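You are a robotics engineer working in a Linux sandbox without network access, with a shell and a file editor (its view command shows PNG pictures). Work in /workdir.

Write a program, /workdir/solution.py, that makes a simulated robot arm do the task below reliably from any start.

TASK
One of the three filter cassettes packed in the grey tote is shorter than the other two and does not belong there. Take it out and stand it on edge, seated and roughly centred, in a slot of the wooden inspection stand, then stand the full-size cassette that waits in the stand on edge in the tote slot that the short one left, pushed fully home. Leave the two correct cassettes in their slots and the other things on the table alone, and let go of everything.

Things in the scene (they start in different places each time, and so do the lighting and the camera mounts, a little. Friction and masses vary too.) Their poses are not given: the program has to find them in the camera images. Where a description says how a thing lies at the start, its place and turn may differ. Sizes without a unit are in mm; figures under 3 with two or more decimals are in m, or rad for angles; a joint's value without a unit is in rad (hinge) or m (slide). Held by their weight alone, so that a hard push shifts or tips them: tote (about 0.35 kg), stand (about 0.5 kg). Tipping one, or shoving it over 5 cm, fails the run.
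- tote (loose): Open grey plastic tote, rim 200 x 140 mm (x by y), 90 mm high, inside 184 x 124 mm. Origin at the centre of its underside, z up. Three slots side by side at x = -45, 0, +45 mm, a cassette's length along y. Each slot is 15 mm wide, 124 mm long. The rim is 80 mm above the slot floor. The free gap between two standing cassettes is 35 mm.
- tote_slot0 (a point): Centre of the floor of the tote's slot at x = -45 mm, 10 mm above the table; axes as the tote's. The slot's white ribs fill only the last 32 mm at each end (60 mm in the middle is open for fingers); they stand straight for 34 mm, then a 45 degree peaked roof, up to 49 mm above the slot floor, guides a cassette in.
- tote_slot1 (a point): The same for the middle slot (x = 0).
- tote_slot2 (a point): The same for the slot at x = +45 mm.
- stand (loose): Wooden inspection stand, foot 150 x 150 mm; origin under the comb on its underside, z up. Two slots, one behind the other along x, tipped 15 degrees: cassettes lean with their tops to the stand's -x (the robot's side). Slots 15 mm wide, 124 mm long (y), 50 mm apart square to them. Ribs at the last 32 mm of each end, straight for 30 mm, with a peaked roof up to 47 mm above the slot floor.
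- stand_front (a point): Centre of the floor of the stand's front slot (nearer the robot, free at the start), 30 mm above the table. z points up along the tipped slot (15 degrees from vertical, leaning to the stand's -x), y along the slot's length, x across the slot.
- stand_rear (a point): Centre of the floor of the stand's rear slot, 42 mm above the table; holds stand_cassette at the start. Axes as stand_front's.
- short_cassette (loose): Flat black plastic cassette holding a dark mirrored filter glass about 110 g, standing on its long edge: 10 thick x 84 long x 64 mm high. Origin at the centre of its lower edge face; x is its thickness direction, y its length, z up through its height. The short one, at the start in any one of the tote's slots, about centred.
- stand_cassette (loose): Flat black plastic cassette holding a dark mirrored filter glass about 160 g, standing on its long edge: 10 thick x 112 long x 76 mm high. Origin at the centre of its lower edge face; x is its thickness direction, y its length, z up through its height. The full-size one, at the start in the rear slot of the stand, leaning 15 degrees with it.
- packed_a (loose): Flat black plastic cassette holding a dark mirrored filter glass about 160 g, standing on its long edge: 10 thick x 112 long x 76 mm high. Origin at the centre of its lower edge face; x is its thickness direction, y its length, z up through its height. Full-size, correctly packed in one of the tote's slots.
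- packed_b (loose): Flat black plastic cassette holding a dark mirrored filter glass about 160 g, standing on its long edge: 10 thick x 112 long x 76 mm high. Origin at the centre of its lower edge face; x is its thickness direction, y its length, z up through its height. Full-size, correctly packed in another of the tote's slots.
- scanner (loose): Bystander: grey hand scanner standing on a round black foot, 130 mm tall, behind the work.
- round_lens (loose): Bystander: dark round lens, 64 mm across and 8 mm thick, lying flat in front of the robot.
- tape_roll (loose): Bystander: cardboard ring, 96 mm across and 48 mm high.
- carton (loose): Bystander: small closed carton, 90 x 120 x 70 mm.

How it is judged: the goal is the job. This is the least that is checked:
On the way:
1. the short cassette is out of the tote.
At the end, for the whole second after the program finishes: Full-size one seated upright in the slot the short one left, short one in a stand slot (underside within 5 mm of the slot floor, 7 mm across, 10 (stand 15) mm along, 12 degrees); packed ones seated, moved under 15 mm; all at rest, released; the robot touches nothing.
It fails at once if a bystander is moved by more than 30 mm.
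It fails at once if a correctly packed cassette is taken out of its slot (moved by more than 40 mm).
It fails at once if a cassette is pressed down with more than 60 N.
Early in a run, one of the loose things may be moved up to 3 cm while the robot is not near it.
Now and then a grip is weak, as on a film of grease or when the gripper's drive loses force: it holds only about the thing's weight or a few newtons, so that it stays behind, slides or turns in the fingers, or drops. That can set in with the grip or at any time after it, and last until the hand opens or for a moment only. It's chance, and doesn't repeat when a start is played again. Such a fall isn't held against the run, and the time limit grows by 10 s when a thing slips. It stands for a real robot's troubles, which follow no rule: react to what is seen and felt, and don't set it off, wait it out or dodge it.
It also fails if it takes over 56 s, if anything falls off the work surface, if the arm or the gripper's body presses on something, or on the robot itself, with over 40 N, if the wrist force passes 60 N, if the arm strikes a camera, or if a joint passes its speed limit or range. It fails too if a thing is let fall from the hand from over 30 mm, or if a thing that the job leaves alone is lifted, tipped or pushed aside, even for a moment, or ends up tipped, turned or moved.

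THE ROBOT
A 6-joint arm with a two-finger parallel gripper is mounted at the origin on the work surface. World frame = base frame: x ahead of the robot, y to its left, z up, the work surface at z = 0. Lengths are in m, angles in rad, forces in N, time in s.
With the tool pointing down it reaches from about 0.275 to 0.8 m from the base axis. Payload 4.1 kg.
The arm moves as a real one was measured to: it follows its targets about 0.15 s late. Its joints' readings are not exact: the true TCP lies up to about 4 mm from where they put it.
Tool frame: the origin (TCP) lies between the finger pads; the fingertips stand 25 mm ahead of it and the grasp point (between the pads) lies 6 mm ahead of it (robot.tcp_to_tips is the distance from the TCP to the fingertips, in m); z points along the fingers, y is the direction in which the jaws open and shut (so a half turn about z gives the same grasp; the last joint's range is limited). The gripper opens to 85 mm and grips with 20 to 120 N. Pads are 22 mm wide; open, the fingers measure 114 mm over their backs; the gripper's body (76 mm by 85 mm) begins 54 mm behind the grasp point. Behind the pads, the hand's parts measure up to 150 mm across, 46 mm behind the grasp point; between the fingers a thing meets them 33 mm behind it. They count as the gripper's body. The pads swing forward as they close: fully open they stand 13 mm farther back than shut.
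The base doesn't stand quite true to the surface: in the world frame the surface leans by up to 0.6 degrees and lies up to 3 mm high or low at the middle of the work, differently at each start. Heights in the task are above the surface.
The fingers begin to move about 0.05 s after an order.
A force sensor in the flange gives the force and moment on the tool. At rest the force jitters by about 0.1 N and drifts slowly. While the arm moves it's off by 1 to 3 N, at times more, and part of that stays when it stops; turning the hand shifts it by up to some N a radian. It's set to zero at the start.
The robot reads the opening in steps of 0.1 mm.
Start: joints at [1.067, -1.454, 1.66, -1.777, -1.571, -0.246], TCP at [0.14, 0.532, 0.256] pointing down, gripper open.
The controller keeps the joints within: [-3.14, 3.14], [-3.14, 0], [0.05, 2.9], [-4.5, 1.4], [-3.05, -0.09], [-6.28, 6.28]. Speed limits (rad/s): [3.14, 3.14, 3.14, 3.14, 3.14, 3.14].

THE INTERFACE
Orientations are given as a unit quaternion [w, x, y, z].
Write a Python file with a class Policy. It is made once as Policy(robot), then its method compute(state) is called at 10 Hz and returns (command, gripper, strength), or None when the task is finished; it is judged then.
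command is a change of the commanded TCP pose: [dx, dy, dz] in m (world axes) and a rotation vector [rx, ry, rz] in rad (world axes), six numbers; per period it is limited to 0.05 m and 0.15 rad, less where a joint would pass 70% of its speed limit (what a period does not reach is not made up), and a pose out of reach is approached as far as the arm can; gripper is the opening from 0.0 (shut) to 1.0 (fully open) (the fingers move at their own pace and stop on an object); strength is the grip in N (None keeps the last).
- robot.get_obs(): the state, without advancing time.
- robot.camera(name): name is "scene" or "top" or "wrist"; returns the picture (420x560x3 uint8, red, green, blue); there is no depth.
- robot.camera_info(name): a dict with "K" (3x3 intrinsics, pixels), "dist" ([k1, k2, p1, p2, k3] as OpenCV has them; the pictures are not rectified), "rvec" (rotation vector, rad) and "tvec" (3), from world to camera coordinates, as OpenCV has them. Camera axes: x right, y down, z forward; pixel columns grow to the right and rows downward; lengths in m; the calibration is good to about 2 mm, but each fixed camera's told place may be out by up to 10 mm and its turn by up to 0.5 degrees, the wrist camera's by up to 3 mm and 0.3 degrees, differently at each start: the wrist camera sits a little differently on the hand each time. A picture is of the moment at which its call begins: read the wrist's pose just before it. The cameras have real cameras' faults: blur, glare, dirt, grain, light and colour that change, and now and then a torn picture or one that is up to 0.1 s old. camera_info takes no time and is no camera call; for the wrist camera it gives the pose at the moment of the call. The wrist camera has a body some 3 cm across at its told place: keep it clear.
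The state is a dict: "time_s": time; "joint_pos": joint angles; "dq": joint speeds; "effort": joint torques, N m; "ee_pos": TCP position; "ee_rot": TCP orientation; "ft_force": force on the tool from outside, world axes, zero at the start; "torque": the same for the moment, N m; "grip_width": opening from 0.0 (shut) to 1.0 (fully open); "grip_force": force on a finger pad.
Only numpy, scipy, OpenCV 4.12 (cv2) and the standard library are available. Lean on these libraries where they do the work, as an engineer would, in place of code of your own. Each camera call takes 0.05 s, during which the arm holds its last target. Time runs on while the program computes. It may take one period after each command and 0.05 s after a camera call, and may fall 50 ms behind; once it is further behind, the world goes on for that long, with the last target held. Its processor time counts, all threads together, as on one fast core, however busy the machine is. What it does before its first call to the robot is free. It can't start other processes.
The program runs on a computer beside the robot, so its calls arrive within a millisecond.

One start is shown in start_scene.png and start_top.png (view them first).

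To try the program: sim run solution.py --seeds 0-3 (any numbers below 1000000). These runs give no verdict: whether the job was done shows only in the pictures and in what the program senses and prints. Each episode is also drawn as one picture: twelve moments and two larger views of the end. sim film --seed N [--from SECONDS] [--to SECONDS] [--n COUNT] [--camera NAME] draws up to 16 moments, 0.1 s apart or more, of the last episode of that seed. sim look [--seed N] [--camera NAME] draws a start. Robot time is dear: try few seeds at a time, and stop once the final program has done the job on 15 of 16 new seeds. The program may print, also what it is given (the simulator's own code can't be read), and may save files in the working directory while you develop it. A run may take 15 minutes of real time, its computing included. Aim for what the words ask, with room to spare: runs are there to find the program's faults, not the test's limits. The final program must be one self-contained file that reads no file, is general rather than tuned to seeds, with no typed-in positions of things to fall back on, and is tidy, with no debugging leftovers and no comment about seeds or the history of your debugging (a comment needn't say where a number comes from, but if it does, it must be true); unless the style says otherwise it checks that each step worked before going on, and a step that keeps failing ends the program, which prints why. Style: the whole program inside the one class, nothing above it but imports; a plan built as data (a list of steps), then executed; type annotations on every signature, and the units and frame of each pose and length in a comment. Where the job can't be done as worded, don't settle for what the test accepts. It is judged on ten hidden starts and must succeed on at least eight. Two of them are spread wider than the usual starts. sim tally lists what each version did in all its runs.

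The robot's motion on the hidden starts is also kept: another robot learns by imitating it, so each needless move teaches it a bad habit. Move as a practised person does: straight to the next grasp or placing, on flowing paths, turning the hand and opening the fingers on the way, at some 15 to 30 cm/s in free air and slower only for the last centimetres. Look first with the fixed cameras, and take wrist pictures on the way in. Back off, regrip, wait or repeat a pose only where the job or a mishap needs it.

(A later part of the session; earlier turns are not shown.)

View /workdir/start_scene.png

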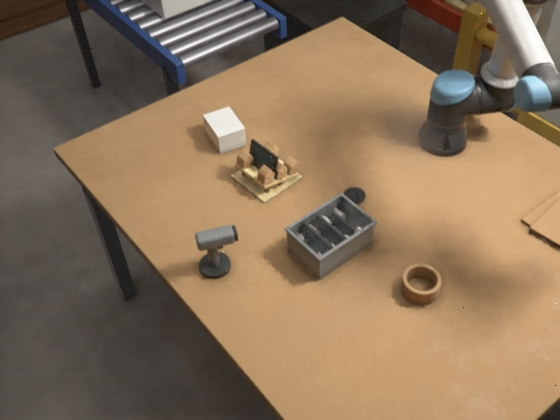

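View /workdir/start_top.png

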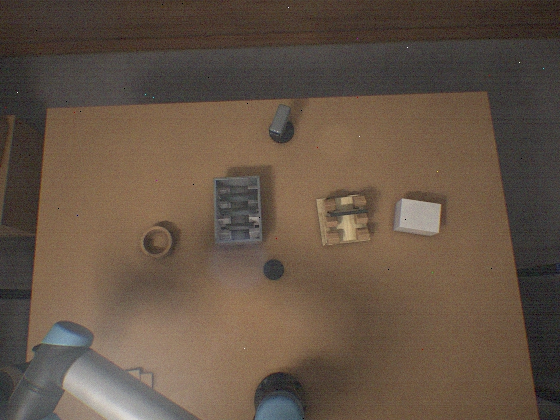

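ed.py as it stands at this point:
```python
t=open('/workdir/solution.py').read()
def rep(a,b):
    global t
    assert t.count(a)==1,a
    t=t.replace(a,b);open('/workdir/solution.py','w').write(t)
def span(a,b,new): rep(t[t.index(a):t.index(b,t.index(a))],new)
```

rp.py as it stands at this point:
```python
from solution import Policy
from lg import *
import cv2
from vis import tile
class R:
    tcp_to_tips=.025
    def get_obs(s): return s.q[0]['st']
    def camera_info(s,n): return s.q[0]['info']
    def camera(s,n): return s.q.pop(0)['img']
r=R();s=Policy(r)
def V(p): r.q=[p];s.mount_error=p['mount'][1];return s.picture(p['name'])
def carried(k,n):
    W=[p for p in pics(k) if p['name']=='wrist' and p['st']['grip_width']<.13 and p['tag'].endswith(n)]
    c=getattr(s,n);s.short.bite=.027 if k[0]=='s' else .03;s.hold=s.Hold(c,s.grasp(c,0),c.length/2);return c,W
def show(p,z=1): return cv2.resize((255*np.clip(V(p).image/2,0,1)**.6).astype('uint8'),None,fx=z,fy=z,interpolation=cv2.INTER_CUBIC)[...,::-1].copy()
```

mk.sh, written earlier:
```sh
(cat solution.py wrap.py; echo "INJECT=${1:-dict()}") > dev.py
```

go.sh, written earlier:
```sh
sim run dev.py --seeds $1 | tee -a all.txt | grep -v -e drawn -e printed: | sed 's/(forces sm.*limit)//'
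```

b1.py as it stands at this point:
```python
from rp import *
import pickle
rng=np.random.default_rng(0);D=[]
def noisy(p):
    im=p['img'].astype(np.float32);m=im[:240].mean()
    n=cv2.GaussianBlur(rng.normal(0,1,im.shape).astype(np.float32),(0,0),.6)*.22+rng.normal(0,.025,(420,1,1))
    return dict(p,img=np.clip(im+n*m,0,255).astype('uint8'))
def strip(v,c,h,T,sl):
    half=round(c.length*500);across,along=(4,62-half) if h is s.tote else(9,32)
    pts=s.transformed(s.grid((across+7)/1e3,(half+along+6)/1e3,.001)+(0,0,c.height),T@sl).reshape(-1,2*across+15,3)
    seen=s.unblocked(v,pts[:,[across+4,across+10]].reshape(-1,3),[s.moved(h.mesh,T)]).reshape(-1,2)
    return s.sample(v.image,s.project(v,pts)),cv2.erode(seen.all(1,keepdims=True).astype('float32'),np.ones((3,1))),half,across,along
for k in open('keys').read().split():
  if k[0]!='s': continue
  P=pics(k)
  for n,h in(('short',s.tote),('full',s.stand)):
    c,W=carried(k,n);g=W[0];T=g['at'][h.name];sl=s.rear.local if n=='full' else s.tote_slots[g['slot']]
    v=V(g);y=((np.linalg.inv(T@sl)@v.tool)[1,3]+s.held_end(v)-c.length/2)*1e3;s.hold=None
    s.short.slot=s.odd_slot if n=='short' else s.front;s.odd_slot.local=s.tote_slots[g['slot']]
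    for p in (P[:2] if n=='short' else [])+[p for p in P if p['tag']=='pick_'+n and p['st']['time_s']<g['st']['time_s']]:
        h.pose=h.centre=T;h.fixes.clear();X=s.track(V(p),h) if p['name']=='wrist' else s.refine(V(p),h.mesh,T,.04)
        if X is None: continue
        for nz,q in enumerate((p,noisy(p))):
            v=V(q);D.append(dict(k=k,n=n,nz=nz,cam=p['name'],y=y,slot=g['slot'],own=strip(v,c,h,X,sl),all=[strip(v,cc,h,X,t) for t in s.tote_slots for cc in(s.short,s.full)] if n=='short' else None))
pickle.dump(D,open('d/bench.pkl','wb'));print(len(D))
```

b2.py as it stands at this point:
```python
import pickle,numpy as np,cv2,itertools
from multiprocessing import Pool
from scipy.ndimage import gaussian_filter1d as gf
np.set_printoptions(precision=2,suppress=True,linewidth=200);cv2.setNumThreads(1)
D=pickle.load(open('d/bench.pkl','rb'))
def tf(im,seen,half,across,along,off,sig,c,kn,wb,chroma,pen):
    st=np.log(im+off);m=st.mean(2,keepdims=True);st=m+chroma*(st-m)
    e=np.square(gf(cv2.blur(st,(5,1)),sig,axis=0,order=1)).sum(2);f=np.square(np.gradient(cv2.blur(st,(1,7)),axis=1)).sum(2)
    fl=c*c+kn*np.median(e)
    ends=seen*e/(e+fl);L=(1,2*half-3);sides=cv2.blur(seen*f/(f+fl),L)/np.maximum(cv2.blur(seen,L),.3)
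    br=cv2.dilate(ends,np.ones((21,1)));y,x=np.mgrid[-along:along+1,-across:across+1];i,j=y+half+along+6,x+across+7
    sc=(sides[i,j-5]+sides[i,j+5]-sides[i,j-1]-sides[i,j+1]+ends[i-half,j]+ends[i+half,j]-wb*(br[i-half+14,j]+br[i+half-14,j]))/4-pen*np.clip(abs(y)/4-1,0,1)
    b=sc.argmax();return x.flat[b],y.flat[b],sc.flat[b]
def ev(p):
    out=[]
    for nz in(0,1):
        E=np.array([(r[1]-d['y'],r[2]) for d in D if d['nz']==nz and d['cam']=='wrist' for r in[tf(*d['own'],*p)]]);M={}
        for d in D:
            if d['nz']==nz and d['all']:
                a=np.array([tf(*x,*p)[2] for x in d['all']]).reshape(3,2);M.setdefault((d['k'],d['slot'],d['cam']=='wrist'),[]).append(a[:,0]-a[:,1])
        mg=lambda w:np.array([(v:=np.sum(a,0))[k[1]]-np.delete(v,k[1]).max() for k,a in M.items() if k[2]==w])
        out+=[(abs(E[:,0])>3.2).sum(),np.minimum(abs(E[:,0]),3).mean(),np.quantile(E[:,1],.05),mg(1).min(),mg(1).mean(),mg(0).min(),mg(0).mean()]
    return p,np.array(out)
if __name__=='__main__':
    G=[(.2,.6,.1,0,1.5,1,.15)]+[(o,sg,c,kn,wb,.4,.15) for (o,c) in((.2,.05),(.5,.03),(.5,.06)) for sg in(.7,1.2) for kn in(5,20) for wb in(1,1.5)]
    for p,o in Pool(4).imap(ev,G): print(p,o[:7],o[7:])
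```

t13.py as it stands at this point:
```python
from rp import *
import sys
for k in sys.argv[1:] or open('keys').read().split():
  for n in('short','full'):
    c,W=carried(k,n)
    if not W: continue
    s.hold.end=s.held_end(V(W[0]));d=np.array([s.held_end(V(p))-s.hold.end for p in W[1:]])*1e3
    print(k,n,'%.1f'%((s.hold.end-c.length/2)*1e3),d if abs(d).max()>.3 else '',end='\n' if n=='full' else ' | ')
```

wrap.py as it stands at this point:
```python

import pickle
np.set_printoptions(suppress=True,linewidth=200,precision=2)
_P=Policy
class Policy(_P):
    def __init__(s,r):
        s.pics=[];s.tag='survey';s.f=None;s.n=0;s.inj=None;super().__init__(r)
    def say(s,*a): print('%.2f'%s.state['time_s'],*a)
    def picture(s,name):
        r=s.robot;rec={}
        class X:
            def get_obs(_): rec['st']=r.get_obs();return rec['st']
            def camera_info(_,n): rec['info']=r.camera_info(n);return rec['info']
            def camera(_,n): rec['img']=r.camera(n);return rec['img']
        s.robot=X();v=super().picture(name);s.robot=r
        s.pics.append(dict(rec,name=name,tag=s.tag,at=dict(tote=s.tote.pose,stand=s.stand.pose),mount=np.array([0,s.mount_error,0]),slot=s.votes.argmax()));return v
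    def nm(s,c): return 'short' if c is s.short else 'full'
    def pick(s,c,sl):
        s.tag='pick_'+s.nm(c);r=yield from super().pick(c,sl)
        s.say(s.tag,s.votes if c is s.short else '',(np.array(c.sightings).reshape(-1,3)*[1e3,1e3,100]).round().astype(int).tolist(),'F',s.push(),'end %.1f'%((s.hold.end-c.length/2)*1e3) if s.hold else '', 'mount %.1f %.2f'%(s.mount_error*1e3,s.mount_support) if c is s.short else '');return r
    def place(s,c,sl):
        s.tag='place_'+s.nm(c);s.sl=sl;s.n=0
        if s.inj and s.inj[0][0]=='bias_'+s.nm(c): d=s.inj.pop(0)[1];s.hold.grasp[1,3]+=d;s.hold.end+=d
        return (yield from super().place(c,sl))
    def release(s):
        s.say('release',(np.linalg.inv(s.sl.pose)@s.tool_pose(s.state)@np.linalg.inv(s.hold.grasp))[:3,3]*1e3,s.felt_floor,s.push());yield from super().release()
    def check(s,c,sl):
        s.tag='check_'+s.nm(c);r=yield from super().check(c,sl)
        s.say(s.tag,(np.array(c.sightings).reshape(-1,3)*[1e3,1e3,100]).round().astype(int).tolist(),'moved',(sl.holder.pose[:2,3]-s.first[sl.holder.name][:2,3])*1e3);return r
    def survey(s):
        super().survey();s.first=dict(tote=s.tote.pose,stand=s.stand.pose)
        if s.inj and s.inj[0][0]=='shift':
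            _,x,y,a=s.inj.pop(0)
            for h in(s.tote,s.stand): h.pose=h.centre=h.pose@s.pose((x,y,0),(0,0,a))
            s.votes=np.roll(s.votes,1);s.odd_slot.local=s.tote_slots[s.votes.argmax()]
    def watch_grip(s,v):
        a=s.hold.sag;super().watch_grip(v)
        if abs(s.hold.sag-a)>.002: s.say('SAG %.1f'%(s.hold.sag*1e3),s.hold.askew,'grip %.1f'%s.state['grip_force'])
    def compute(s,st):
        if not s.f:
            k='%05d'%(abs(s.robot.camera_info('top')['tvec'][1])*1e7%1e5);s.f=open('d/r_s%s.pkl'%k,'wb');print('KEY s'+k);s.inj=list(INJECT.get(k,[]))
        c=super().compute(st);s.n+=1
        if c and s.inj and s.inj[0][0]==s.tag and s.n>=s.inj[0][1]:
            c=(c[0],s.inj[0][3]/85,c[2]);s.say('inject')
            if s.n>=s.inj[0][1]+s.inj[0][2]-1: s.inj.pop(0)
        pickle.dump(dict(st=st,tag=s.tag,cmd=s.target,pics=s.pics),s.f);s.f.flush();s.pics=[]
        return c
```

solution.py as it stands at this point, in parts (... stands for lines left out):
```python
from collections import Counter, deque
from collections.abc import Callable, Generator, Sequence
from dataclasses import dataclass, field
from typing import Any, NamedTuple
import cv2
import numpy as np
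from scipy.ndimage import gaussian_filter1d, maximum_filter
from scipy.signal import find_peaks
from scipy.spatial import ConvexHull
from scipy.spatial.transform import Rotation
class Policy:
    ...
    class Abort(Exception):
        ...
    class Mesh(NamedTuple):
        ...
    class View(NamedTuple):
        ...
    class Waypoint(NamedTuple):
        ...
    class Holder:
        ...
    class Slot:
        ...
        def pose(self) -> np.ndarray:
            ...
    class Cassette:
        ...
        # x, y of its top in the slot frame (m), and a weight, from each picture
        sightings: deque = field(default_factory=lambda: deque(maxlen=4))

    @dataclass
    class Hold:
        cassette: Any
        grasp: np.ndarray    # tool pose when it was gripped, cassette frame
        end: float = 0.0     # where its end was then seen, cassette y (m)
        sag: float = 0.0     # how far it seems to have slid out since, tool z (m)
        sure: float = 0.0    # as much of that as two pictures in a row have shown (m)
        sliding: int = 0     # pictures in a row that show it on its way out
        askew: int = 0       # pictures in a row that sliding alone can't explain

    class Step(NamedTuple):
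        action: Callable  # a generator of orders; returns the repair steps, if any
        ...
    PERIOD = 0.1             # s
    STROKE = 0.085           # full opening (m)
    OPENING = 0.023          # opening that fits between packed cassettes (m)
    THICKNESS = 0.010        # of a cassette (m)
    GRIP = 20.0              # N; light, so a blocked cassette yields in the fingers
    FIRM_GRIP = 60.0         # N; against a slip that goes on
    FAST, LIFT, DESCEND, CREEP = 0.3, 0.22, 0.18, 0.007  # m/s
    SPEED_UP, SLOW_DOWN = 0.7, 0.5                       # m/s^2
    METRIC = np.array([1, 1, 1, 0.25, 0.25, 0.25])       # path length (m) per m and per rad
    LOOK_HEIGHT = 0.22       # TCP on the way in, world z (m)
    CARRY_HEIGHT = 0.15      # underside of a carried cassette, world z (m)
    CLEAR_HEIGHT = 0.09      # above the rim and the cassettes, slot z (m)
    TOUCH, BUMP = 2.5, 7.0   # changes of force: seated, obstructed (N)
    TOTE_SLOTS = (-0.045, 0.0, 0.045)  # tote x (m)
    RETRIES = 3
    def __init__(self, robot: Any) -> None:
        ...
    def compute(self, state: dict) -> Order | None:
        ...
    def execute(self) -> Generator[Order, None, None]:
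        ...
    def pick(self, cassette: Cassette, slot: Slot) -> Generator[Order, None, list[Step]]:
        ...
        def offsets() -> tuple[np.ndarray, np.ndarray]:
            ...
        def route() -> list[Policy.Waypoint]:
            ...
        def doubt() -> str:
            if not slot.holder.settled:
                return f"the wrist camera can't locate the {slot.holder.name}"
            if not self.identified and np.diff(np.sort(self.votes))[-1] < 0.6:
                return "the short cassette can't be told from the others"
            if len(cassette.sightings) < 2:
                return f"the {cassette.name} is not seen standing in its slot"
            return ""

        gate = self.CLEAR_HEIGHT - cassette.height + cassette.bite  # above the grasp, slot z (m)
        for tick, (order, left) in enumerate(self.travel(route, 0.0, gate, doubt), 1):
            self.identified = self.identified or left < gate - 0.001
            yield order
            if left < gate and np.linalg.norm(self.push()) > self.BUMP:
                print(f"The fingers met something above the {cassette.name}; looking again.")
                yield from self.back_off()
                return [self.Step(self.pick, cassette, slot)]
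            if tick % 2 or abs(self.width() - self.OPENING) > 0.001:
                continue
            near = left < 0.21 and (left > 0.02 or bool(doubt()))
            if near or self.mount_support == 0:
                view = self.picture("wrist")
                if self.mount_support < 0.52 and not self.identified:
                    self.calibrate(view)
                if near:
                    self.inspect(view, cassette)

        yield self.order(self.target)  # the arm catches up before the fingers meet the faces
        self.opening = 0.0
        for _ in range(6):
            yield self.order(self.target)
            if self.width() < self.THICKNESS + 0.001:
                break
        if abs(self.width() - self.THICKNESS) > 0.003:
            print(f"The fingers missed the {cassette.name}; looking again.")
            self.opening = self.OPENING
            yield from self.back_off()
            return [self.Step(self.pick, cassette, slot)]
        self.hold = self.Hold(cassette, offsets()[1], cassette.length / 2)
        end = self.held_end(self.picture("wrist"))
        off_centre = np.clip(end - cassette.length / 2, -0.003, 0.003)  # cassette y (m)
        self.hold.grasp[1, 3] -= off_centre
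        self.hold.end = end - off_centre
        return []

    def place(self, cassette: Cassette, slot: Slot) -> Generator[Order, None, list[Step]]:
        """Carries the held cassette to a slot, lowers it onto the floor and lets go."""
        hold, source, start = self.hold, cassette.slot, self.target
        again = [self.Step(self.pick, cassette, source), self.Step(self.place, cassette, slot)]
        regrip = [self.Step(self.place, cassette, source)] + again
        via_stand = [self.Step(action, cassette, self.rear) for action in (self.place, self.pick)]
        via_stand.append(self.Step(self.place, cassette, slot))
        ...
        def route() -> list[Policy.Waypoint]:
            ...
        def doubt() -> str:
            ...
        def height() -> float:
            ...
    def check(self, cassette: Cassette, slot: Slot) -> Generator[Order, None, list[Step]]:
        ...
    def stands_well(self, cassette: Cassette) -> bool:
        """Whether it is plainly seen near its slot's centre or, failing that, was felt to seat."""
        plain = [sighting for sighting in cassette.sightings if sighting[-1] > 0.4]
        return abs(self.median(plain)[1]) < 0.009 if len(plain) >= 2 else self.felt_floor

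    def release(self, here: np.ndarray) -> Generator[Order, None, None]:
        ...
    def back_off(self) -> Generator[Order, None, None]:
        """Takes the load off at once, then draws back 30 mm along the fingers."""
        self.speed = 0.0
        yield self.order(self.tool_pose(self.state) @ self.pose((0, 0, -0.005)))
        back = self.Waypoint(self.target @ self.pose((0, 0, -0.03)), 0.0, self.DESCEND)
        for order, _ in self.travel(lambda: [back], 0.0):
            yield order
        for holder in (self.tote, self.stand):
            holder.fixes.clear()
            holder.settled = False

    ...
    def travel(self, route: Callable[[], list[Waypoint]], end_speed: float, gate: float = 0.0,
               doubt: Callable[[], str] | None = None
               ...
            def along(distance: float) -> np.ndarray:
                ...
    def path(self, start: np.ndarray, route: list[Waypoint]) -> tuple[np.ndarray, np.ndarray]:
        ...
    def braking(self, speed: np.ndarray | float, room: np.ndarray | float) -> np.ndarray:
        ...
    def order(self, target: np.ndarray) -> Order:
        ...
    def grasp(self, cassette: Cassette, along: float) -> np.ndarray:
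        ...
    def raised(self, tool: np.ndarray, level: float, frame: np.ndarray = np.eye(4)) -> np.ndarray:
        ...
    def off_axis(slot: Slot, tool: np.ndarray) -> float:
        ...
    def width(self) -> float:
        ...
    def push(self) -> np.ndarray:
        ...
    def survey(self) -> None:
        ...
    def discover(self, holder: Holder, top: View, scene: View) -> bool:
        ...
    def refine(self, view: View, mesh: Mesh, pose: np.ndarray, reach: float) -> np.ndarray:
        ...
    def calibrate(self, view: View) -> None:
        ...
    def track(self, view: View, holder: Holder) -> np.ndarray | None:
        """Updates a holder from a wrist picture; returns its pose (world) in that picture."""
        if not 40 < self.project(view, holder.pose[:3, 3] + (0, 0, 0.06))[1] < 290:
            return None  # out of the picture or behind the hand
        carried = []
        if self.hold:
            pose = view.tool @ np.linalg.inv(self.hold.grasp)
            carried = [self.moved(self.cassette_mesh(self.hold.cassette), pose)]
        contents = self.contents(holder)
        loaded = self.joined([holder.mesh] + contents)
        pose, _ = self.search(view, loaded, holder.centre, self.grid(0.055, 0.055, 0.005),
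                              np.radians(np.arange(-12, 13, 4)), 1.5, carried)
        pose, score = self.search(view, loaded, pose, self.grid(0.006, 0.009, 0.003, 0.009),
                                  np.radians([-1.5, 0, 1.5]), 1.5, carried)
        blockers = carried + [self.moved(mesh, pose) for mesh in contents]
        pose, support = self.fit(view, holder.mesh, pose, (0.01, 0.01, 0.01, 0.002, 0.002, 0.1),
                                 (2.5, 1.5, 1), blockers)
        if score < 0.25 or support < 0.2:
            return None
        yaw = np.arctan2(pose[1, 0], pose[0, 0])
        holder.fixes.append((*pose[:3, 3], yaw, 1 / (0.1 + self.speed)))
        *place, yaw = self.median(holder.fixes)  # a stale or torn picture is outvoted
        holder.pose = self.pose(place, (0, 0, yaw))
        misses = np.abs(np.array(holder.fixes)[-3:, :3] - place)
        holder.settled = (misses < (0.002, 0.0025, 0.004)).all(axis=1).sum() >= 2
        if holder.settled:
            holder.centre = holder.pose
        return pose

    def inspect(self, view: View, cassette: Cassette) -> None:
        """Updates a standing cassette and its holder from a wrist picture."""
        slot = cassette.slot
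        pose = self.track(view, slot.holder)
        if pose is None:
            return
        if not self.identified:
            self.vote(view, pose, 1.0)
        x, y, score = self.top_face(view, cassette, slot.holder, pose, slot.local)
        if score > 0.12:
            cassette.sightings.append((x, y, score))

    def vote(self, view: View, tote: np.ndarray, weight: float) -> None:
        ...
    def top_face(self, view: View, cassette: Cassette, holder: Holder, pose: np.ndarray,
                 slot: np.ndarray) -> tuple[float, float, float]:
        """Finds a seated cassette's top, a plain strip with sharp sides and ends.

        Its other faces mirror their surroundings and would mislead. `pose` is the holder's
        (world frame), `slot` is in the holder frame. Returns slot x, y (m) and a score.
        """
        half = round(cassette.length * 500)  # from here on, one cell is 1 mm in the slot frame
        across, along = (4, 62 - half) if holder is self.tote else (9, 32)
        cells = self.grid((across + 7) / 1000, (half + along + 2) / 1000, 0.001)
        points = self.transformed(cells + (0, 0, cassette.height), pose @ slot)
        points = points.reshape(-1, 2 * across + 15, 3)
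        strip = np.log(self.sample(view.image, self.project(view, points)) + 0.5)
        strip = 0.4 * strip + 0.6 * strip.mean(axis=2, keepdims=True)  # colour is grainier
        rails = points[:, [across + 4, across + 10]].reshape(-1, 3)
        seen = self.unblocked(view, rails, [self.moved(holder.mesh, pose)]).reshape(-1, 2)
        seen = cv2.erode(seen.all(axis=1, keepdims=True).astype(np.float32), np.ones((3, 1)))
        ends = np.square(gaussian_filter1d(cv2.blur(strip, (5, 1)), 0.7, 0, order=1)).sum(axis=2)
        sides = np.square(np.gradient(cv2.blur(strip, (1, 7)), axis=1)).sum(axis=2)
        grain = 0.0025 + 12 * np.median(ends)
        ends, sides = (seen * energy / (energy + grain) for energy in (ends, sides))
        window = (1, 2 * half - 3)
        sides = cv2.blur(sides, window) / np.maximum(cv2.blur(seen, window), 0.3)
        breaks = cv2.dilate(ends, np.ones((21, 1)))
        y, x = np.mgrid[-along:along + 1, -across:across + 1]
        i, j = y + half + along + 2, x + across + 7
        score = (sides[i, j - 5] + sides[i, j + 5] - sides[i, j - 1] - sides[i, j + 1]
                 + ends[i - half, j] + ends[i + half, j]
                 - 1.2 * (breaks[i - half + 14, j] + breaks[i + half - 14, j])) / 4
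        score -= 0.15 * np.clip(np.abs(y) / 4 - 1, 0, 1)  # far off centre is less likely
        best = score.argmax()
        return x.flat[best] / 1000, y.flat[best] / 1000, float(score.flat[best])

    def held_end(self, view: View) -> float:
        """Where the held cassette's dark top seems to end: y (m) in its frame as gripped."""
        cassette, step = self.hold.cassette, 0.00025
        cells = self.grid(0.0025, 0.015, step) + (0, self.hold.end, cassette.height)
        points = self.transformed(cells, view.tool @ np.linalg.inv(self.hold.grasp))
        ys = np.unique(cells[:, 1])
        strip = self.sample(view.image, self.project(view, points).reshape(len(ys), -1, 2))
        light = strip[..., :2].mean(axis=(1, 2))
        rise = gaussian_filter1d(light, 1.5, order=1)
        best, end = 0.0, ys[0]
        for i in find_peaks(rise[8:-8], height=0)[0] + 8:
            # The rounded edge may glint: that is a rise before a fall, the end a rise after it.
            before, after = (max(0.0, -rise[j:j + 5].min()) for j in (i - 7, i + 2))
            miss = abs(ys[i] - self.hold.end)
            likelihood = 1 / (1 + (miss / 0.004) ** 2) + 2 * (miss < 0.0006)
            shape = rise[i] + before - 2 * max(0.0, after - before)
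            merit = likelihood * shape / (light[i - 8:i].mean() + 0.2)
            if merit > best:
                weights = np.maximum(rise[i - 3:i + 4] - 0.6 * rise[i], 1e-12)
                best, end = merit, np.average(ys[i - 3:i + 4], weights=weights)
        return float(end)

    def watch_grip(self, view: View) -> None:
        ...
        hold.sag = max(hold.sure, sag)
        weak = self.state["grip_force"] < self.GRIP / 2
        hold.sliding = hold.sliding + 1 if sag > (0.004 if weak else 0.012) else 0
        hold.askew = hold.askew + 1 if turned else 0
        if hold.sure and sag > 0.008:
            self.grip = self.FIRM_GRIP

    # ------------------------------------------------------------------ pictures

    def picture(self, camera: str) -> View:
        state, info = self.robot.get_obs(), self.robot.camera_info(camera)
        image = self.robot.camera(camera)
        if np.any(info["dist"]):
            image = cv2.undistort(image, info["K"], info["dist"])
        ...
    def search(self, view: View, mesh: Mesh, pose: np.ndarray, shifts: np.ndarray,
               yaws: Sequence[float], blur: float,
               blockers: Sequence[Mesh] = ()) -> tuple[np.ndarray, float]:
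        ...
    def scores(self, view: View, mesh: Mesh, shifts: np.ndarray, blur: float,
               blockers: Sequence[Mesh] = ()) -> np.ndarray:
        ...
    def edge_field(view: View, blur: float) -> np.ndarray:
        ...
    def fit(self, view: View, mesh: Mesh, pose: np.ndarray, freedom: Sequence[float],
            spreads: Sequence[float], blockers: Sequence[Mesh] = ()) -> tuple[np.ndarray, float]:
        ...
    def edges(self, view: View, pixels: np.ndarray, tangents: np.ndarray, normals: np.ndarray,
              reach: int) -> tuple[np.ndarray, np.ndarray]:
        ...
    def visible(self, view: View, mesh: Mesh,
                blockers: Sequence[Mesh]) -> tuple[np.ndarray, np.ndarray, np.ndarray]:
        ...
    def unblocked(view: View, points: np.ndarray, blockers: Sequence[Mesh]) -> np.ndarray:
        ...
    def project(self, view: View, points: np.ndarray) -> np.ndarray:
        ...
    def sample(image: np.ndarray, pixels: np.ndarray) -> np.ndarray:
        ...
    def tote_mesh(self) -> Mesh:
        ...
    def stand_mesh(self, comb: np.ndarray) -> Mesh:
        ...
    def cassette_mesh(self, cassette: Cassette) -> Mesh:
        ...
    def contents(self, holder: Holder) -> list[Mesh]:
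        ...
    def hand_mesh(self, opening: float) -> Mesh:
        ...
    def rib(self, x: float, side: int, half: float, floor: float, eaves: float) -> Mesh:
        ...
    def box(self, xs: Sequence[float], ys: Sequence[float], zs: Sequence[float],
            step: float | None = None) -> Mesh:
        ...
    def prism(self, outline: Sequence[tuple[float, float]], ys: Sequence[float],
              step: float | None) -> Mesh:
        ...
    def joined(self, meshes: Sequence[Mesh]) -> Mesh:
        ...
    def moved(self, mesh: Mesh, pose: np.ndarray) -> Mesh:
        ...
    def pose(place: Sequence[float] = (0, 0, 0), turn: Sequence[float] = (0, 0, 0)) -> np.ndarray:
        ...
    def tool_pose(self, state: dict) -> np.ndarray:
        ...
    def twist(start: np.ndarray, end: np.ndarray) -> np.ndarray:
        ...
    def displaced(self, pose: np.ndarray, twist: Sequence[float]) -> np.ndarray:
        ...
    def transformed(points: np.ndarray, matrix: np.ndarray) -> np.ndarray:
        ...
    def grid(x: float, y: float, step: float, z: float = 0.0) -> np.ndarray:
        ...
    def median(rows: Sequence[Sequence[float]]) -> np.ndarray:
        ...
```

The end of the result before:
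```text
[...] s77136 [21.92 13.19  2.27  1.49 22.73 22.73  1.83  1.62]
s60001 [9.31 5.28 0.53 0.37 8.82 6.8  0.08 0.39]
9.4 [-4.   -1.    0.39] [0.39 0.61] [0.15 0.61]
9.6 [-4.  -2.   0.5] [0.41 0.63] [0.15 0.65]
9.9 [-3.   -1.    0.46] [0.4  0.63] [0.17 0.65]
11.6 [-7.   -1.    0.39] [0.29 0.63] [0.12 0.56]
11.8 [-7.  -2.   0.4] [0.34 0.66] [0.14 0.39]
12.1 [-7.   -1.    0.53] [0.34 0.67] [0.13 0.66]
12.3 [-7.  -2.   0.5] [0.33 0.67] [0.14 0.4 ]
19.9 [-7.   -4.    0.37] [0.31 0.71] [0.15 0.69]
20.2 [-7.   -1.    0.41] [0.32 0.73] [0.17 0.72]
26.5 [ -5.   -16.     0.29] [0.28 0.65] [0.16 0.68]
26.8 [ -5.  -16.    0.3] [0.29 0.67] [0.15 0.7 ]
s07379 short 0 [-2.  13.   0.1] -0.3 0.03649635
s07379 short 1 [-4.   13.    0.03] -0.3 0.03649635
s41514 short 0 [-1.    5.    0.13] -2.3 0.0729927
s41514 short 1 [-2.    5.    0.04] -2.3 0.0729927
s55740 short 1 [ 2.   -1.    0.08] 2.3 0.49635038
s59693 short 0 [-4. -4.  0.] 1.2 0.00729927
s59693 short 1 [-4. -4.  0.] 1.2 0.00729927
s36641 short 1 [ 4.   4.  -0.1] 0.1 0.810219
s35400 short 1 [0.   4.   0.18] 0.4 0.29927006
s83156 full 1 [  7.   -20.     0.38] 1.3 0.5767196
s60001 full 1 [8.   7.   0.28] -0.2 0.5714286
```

```bash
cd /workdir; python3 - <<'E'
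t=open('b1.py').read()
t=t.replace("own=strip(v,c,h,X,sl),","own=strip(v,c,h,X,sl),sh=[(d,strip(v,c,h,X,sl@s.pose((0,-d/1e3,0)))) for d in((-14,14) if n=='short' else(-24,-10,10,24))],")
open('b1.py','w').write(t)
t=open('b2.py').read()
t=t.replace("chroma,pen):","chroma,pen,wn,wf):").replace("+ends[i-half,j]+ends[i+half,j]","+wf*ends[i-half,j]+wn*ends[i+half,j]")
t=t.replace("np.minimum(abs(E[:,0]),3).mean()","sum(abs(tf(*x,*p)[1]-d['y']-e)>3.2 for d in D if d['nz']==nz and d['cam']=='wrist' and d['own'][1].mean()>.25 for e,x in d['sh'])")
t=t[:t.index("    G=")]+"    G=[(.5,.7,.05,12,wb,.4,pen,wn,wf) for wb in(1.2,1.6) for pen in(.08,.15) for wn,wf in((1,1),(1.5,.7),(2,.7),(2,1))]\n    for p,o in Pool(4).imap(ev,G): print(p[4:],o[:7],o[7:])\n"
open('b2.py','w').write(t)
E
sed -i 's/if score < 0.25 or support/if score < 0.1 or support/' solution.py; python3 b1.py; OPENBLAS_NUM_THREADS=1 python3 b2.py
```

```text
336
(1.2, 0.4, 0.08, 1, 1) [ 4.   26.    0.24  1.15  2.04  0.27  0.79] [ 14.   123.     0.09   0.44   1.38   0.17   0.51]
(1.2, 0.4, 0.08, 1.5, 0.7) [ 7.   24.    0.32  1.01  1.97  0.26  0.78] [16.   99.    0.16  0.29  1.43  0.18  0.51]
(1.2, 0.4, 0.08, 2, 0.7) [ 7.   26.    0.41  0.92  2.    0.28  0.82] [19.   93.    0.2   0.21  1.49  0.16  0.55]
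(1.2, 0.4, 0.08, 2, 1) [ 7.   24.    0.42  0.97  2.12  0.38  0.9 ] [18.   93.    0.2   0.22  1.55  0.2   0.6 ]
(1.2, 0.4, 0.15, 1, 1) [ 3.   71.    0.24  1.43  2.3   0.36  0.87] [  8.   180.     0.07   0.58   1.51   0.17   0.56]
(1.2, 0.4, 0.15, 1.5, 0.7) [ 4.   53.    0.32  1.29  2.28  0.31  0.87] [ 11.   138.     0.12   0.45   1.64   0.23   0.57]
(1.2, 0.4, 0.15, 2, 0.7) [ 5.   47.    0.38  1.2   2.32  0.34  0.92] [ 15.   122.     0.18   0.39   1.76   0.22   0.62]
(1.2, 0.4, 0.15, 2, 1) [ 5.   47.    0.39  1.25  2.43  0.43  1.01] [ 15.   121.     0.18   0.42   1.81   0.27   0.67]
(1.6, 0.4, 0.08, 1, 1) [ 4.   25.    0.23  1.37  2.39  0.15  0.83] [ 16.   137.     0.05   0.48   1.56   0.15   0.51]
(1.6, 0.4, 0.08, 1.5, 0.7) [ 6.   19.    0.31  1.23  2.33  0.15  0.84] [ 19.   114.     0.12   0.33   1.64   0.17   0.53]
(1.6, 0.4, 0.08, 2, 0.7) [ 6.   20.    0.4   1.15  2.38  0.21  0.88] [19.   95.    0.17  0.25  1.72  0.15  0.57]
(1.6, 0.4, 0.08, 2, 1) [ 6.   19.    0.41  1.19  2.49  0.3   0.96] [19.   94.    0.17  0.28  1.78  0.2   0.62]
(1.6, 0.4, 0.15, 1, 1) [ 3.   61.    0.23  1.65  2.65  0.24  0.91] [ 10.   182.     0.04   0.61   1.69   0.15   0.56]
(1.6, 0.4, 0.15, 1.5, 0.7) [ 4.   44.    0.31  1.51  2.64  0.21  0.93] [ 13.   151.     0.1    0.51   1.84   0.2    0.58]
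(1.6, 0.4, 0.15, 2, 0.7) [ 4.   38.    0.37  1.43  2.69  0.28  0.99] [ 15.   127.     0.16   0.44   1.98   0.2    0.64]
(1.6, 0.4, 0.15, 2, 1) [ 4.   38.    0.38  1.47  2.81  0.37  1.07] [ 14.   127.     0.16   0.47   2.04   0.27   0.69]
```

```bash
cd /workdir; python3 - <<'E'
from b2 import *
from collections import Counter
for pen,wn in((.06,1.5),(.06,2),(.1,2),(.15,2)):
  C=Counter();N=Counter()
  for d in D:
    if d['cam']=='wrist' and d['own'][1].mean()>.25:
        for e,x in d['sh']+[(0,d['own'])]: k=(d['n'],d['nz'],e);C[k]+=int(abs(tf(*x,.5,.7,.05,12,1.6,.4,pen,wn,1)[1]-d['y']-e)>3.5);N[k]+=1
  print(pen,wn,[(k[0][0],*k[1:],C[k]) for k in sorted(C)],set(N.values()))
E
```

```text
0.06 1.5 [('f', 0, -24, 2), ('f', 0, -10, 4), ('f', 0, 0, 1), ('f', 0, 10, 2), ('f', 0, 24, 5), ('f', 1, -24, 10), ('f', 1, -10, 21), ('f', 1, 0, 12), ('f', 1, 10, 21), ('f', 1, 24, 24), ('s', 0, -14, 2), ('s', 0, 0, 1), ('s', 0, 14, 1), ('s', 1, -14, 13), ('s', 1, 0, 4), ('s', 1, 14, 13)] {73, 54}
0.06 2 [('f', 0, -24, 1), ('f', 0, -10, 4), ('f', 0, 0, 1), ('f', 0, 10, 3), ('f', 0, 24, 4), ('f', 1, -24, 9), ('f', 1, -10, 17), ('f', 1, 0, 12), ('f', 1, 10, 17), ('f', 1, 24, 22), ('s', 0, -14, 2), ('s', 0, 0, 1), ('s', 0, 14, 1), ('s', 1, -14, 13), ('s', 1, 0, 5), ('s', 1, 14, 10)] {73, 54}
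0.1 2 [('f', 0, -24, 1), ('f', 0, -10, 6), ('f', 0, 0, 1), ('f', 0, 10, 3), ('f', 0, 24, 7), ('f', 1, -24, 9), ('f', 1, -10, 19), ('f', 1, 0, 6), ('f', 1, 10, 18), ('f', 1, 24, 30), ('s', 0, -14, 4), ('s', 0, 0, 1), ('s', 0, 14, 1), ('s', 1, -14, 16), ('s', 1, 0, 4), ('s', 1, 14, 11)] {73, 54}
0.15 2 [('f', 0, -24, 1), ('f', 0, -10, 11), ('f', 0, 0, 0), ('f', 0, 10, 3), ('f', 0, 24, 15), ('f', 1, -24, 9), ('f', 1, -10, 21), ('f', 1, 0, 4), ('f', 1, 10, 22), ('f', 1, 24, 37), ('s', 0, -14, 7), ('s', 0, 0, 1), ('s', 0, 14, 1), ('s', 1, -14, 21), ('s', 1, 0, 3), ('s', 1, 14, 17)] {73, 54}
```

```bash
cd /workdir; python3 - <<'E'
from ed import *
rep("+ ends[i - half, j] + ends[i + half, j]\n","+ ends[i - half, j] + 2 * ends[i + half, j]  # the end under the wrist camera\n")
rep("- 1.2 * (breaks","- 1.6 * (breaks")
rep("score -= 0.15 *","score -= 0.1 *")
rep("if score > 0.12:","if score > 0.2:")
rep("append((x, y, score))","append((x, y, score ** 2))")
rep("sighting[-1] > 0.4","sighting[-1] > 0.3")
span("        if abs(self.width() - self.THICKNESS) > 0.003:","        self.hold.grasp[1, 3] -=",'''        self.hold = self.Hold(cassette, offsets()[1], cassette.length / 2)
        off_centre = self.end_shift(self.picture("wrist"))  # cassette y (m)
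        if not (abs(self.width() - self.THICKNESS) < 0.003 and abs(off_centre) < 0.005):
            print(f"The {cassette.name} is not gripped as meant; looking again.")
            yield from self.release(self.target)
            yield from self.back_off()
            return [self.Step(self.pick, cassette, slot)]
''')
rep("        self.hold.end = end - off_centre\n","")
rep("self.Hold(cassette, offsets()[1], cassette.length / 2)","self.Hold(cassette, offsets()[1])")
rep("        end: float = 0.0     # where its end was then seen, cassette y (m)\n","")
span("    def held_end","    # ------------------------------------------------------------------ pictures",'''    def end_shift(self, view: View) -> float:
        """How far the held cassette's end seems out of place, cassette y (m); NaN if unseen."""
        cassette = self.hold.cassette
        cells = self.grid(0.0025, 0.015, 0.00025)
        shifts = np.unique(cells[:, 1])
        points = self.transformed(cells + (0, cassette.length / 2, cassette.height),
                                  view.tool @ np.linalg.inv(self.hold.grasp))
        strip = self.sample(view.image, self.project(view, points).reshape(len(shifts), -1, 2))
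        light = strip[..., :2].mean(axis=(1, 2))
        rise = gaussian_filter1d(light, 1.5, order=1)
        best, shift = 0.03, np.nan
        for i in find_peaks(rise[8:-8], height=0)[0] + 8:
            # The rounded edge may glint: that is a rise before a fall, the end a rise after it.
            before, after = (max(0.0, -rise[j:j + 5].min()) for j in (i - 7, i + 2))
            shape = rise[i] + before - 2 * max(0.0, after - before)
            likelihood = 1 / (1 + (shifts[i] / 0.004) ** 2) + 2 * (abs(shifts[i]) < 0.0006)
            merit = likelihood * shape / (light[i - 8:i].mean() + 0.2)
            if merit > best:
                weights = np.maximum(rise[i - 3:i + 4] - 0.6 * rise[i], 1e-12)
                best, shift = merit, np.average(shifts[i - 3:i + 4], weights=weights)
        return float(shift)

    def watch_grip(self, view: View) -> None:
        """Sees whether the held cassette has moved in the fingers, and grips harder if far."""
        hold, cassette = self.hold, self.hold.cassette
        shift = self.end_shift(view)
        if np.isnan(shift):  # once may be the light; twice, and the end has swung away
            turned, sag = True, cassette.bite if hold.askew else 0.0
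        else:
            # An end that slides away from the camera seems to move towards the point below it.
            eye = self.transformed(view.eye, hold.grasp @ np.linalg.inv(view.tool))
            _, y, z = eye - (0, cassette.length / 2, cassette.height)  # cassette axes (m)
            sag = z * abs(shift) / max(y - abs(shift), 0.006)
            if abs(shift) < 0.0003 or sag < 0.0026:
                sag = 0.0
            turned, sag = shift < -0.001 or sag > cassette.bite, min(sag, cassette.bite)
        hold.sure = max(hold.sure, min(sag, hold.sag))
        hold.sag = max(hold.sure, sag)
        weak = self.state["grip_force"] < self.GRIP / 2
        hold.sliding = hold.sliding + 1 if sag > (0.004 if weak else 0.012) else 0
        hold.askew = hold.askew + 1 if turned else 0
        if hold.sure and sag > 0.008:
            self.grip = self.FIRM_GRIP

''')
rep('''draws back 30 mm along the fingers."""''','''draws back along the fingers for a better view."""''')
rep("self.pose((0, 0, -0.03)), 0.0","self.pose((0, 0, -0.04)), 0.0")
w=open('wrap.py').read()
w=w.replace("(s.hold.end-c.length/2)*1e3","-s.hold.grasp[1,3]*1e3").replace("s.hold.grasp[1,3]+=d;s.hold.end+=d","sl.local[1,3]+=d;s.undo=(sl,d)").replace("    def nm(s,c)","    def back_off(s):\n        if getattr(s,'undo',0): s.undo[0].local[1,3]-=s.undo[1];s.undo=0\n        yield from super().back_off()\n    def nm(s,c)")
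w=w.replace("def release(s):","def release(s,h):").replace("super().release()","super().release(h)").replace("s.tag='pick_'+s.nm(c);","s.tag='pick_'+s.nm(c);s.sl=sl;")
open('wrap.py','w').write(w)
E
cat > t13.py <<'E'
from rp import *
import sys
src=open('b1.py').read();exec(src[:src.index('def strip')])
for k in sys.argv[1:] or open('keys').read().split():
  for n in('short','full'):
    c,W=carried(k,n);W=[p for p in W if p['st']['time_s']<W[0]['st']['time_s']+4.2]
    e=s.end_shift(V(W[0]));s.hold.grasp[1,3]-=e;d=np.array([s.end_shift(V(p)) for p in W])*1e3
    s.hold.grasp[1,3]+=.02;f=s.end_shift(V(W[0]))
    if not abs(d).max()<.3 or f==f: print(k,n,'%.1f'%(e*1e3),d,'false %.1f'%(f*1e3))
E
python3 t13.py
```

```text
66949 short 0.3 [0.   0.06 0.12 0.09 0.1  0.05 0.04 0.09 0.06 0.02 0.06] false 0.1
03344 short 0.2 [ 0.   -0.02  0.   -0.01 -0.05 -0.05 -0.05  0.06  0.07 -0.   -0.02  0.02  0.03  1.32] false nan
20971 short -1.1 [0.   0.08 0.15 0.26 0.2  0.26 0.33 0.32 0.35 0.31 0.34 0.29 0.11 0.09 0.1 ] false nan
20971 full 0.3 [ 0.01 -0.    0.    0.02  0.02 -0.    0.01  0.02  0.02 -0.    0.02  0.03  0.02  0.   -0.01] false 0.4
01614 full 0.1 [-0.01 -0.01  0.02  0.03  0.08  0.11  0.08  0.12  0.06  0.07  0.14  0.12  0.08] false 0.4
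70700 full -0.3 [-0.01  0.    0.9   0.93  0.91  0.88  0.89  0.85  0.88  0.85  0.92  0.93  0.92  0.85] false nan
75411 short -0.3 [-0.    0.    0.05  0.04  0.1   0.05  0.06  0.23  0.23  0.32  0.45  0.33  0.25  0.26  0.24] false nan
s10382 short 0.1 [-0.01  1.02  5.41 -0.1  -0.1  -0.07 -0.02 -0.06 -0.11 -0.09 -0.11] false nan
s10382 full 0.3 [ 0.    0.25  2.14  0.    0.01  0.01  0.01  0.02  0.03  0.   -0.03] false nan
s36781 short -0.3 [-0.01  1.    2.91  2.88  3.    2.91  2.94] false nan
s36781 full 0.3 [0.   0.65 1.22 1.23 1.23 1.23 1.23] false nan
s78657 full 2.3 [ 0.    0.    0.    0.07  0.07  0.09  0.09  0.09  0.1   0.05 -8.12 -8.19 -8.25   nan   nan] false nan
s07379 short 0.7 [ 0.01  0.01  0.06 -0.03 -0.15 -0.03 -0.06 -0.11 -0.06 -0.03 -0.12 -0.09 -0.08] false 0.4
s55740 short 0.3 [-0.    0.04  0.35 -0.27 -0.17 -0.11 -0.35  0.15 -0.2   0.69  0.55  0.54] false nan
s55740 full 0.6 [-0.    0.02  0.29  0.32  0.38  0.39  0.46  0.3   0.37  0.34  0.37  0.21] false nan
s67214 full -0.1 [0.02 0.06 0.08 0.09 0.03 0.22 0.41 0.44 0.47 0.47 0.43] false nan
s46676 short -0.3 [0.02 0.01 0.03 0.06 0.07 0.02 0.05 0.08 0.12 0.12 0.1  0.18 0.91] false nan
s18439 short 0.1 [-0.01  0.96  1.87  1.89  1.92  1.9   1.89  1.91  1.89  1.91  1.97  1.93] false nan
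s35400 short 0.4 [-0.03  0.08  0.2   0.27  0.3   0.26  0.31  0.45  0.45  0.46  0.36  0.32  0.31] false nan
s77136 short -0.1 [ 0.01 -0.    0.1   0.17  0.14  0.06  0.01  0.14  0.04  0.03  0.13  0.13  0.1   0.07] false -0.5
s77136 full 0.8 [-0.02  0.22  2.07  1.47  1.37 -0.62 -0.61 -0.36  0.08 12.87 12.87] false 0.1
s60001 short 0.1 [0.01 0.03 0.05 0.07 0.01 0.05 0.05 0.14 0.13 0.12 0.08 0.1  0.13] false 0.5
```

```bash
cd /workdir; python3 - <<'E'
from ed import *
rep("        best, shift = 0.03, np.nan\n        for i in find_peaks(rise[8:-8], height=0)","        grain = np.median(np.abs(rise[shifts < -0.004]))\n        best, shift = 0.04, np.nan\n        for i in find_peaks(rise[8:-8], height=4.5 * grain)")
E
python3 t13.py | awk '{n=gsub(/nan/,"nan"); if(n!=1 || $NF!="nan")print}'; sh mk.sh "{'77136':[('place_full',1,4,10.8)],'60001':[('place_short',1,2,10.8),('bias_full',-.011)]}"; sh go.sh 206-207
```

```text
01614 short 0.3 [ 0.01 -0.02 -0.08 -0.06  0.01 -0.07 -0.05   nan   nan   nan -0.15   nan  0.08] false nan
s78657 full 2.3 [0.   0.   0.   0.07 0.07 0.09 0.09 0.09 0.1  0.05  nan  nan  nan  nan  nan] false nan
s77136 full 0.8 [-0.02  0.22  2.07  1.47  1.37   nan   nan 12.86  0.08 12.87 12.87] false 0.1
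seed 206: ran (18.49 s, 0.59 s of it while the program computed)
  peaks : {'wrist_N': 12.31, 'joint_speed': 0.24}
    KEY s77136
    4.04 pick_short [-0.64  1.55 -0.69] [[0, 2, 8], [0, 2, 23], [0, 1, 36], [0, 2, 45]] F [-1.22 -0.84  4.96] end 0.0 mount -0.3 0.58
    8.44 release [-0.88  0.01 -0.45] True [-5.4   2.33  9.73]
    8.89 check_short [[-5, 0, 53], [-4, 0, 63]] moved [ 8.51 -1.27]
    10.29 pick_full  [[-4, -2, 35], [-4, -2, 45], [-3, -1, 29]] F [-3.85  0.41  4.94] end 1.1 
    10.29 inject
    10.44 inject
    10.54 inject
    10.69 inject
    10.79 SAG 28.8 0 grip 0.1
    The full-size cassette slipped out of the fingers.
    10.94 release [  46.23 -354.1    92.55] False [ 1.05 -0.46 -0.32]
    12.44 pick_full  [[-5, -1, 34], [-5, -1, 31]] F [-3.16  0.88  4.  ] end -0.3 
    13.44 SAG 3.4 0 grip 24.6
    13.69 SAG 0.0 0 grip 24.6
    15.19 SAG 3.3 0 grip 24.6
    15.44 SAG 0.0 0 grip 24.6
    16.19 release [-0.09 -0.05  3.13] True [-0.67 -0.8   3.98]
    17.14 check_full [[0, 0, 39], [-1, 0, 31], [-1, 0, 33], [0, 0, 37]] moved [10.08  2.56]
    Done: the cassettes are swapped.
seed 207: ran (31.33 s, 0.58 s of it while the program computed)
  peaks : {'wrist_N': 20.04, 'joint_speed': 0.25}
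    KEY s60001
    3.93 pick_short [-0.47  1.96 -1.03] [[2, -3, 26], [0, -3, 18], [0, -2, 37], [0, -3, 88]] F [-0.48 -0.16  3.04] end 0.4 mount -2.1 0.59
    3.93 inject
    4.08 inject
    4.18 SAG 5.0 0 grip 0.0
    4.33 SAG 15.1 0 grip 23.1
    The short cassette is sliding out; setting it back to grip it anew.
    6.88 release [ 0.04 -0.01 15.68] True [-1.2  -0.39  6.9 ]
    8.18 pick_short [-0.47  1.96 -1.03] [[0, 0, 55], [0, 0, 55]] F [0.01 0.04 2.9 ] end 0.1 mount -2.1 0.59
    12.33 release [-0.72 -0.06  0.07] True [-7.96  3.57 16.39]
    12.78 check_short [[-4, 0, 49], [-4, 0, 66]] moved [7.53 0.05]
    14.53 pick_full  [[8, 7, 40], [-2, 0, 48], [-3, 0, 45], [-2, 0, 46]] F [-2.63  1.03  3.19] end -0.3 
    The full-size cassette met something above its slot; trying again.
    17.83 SAG 34.0 1 grip 27.1
    The full-size cassette has turned; straightening it in the stand.
    23.83 release [-1.05 -0.02 13.6 ] True [-2.19  0.4   3.9 ]
    25.13 pick_full  [[-8, -17, 18], [-8, -17, 26]] F [-2.34  1.46  2.29] end -2.5 
    29.03 release [-0.06 -0.03  0.35] True [-0.62 -0.56  3.55]
    29.98 check_full [[1, 1, 56], [1, 1, 51], [0, 1, 52], [0, 1, 55]] moved [8.36 1.46]
    Done: the cassettes are swapped.
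2 run
```

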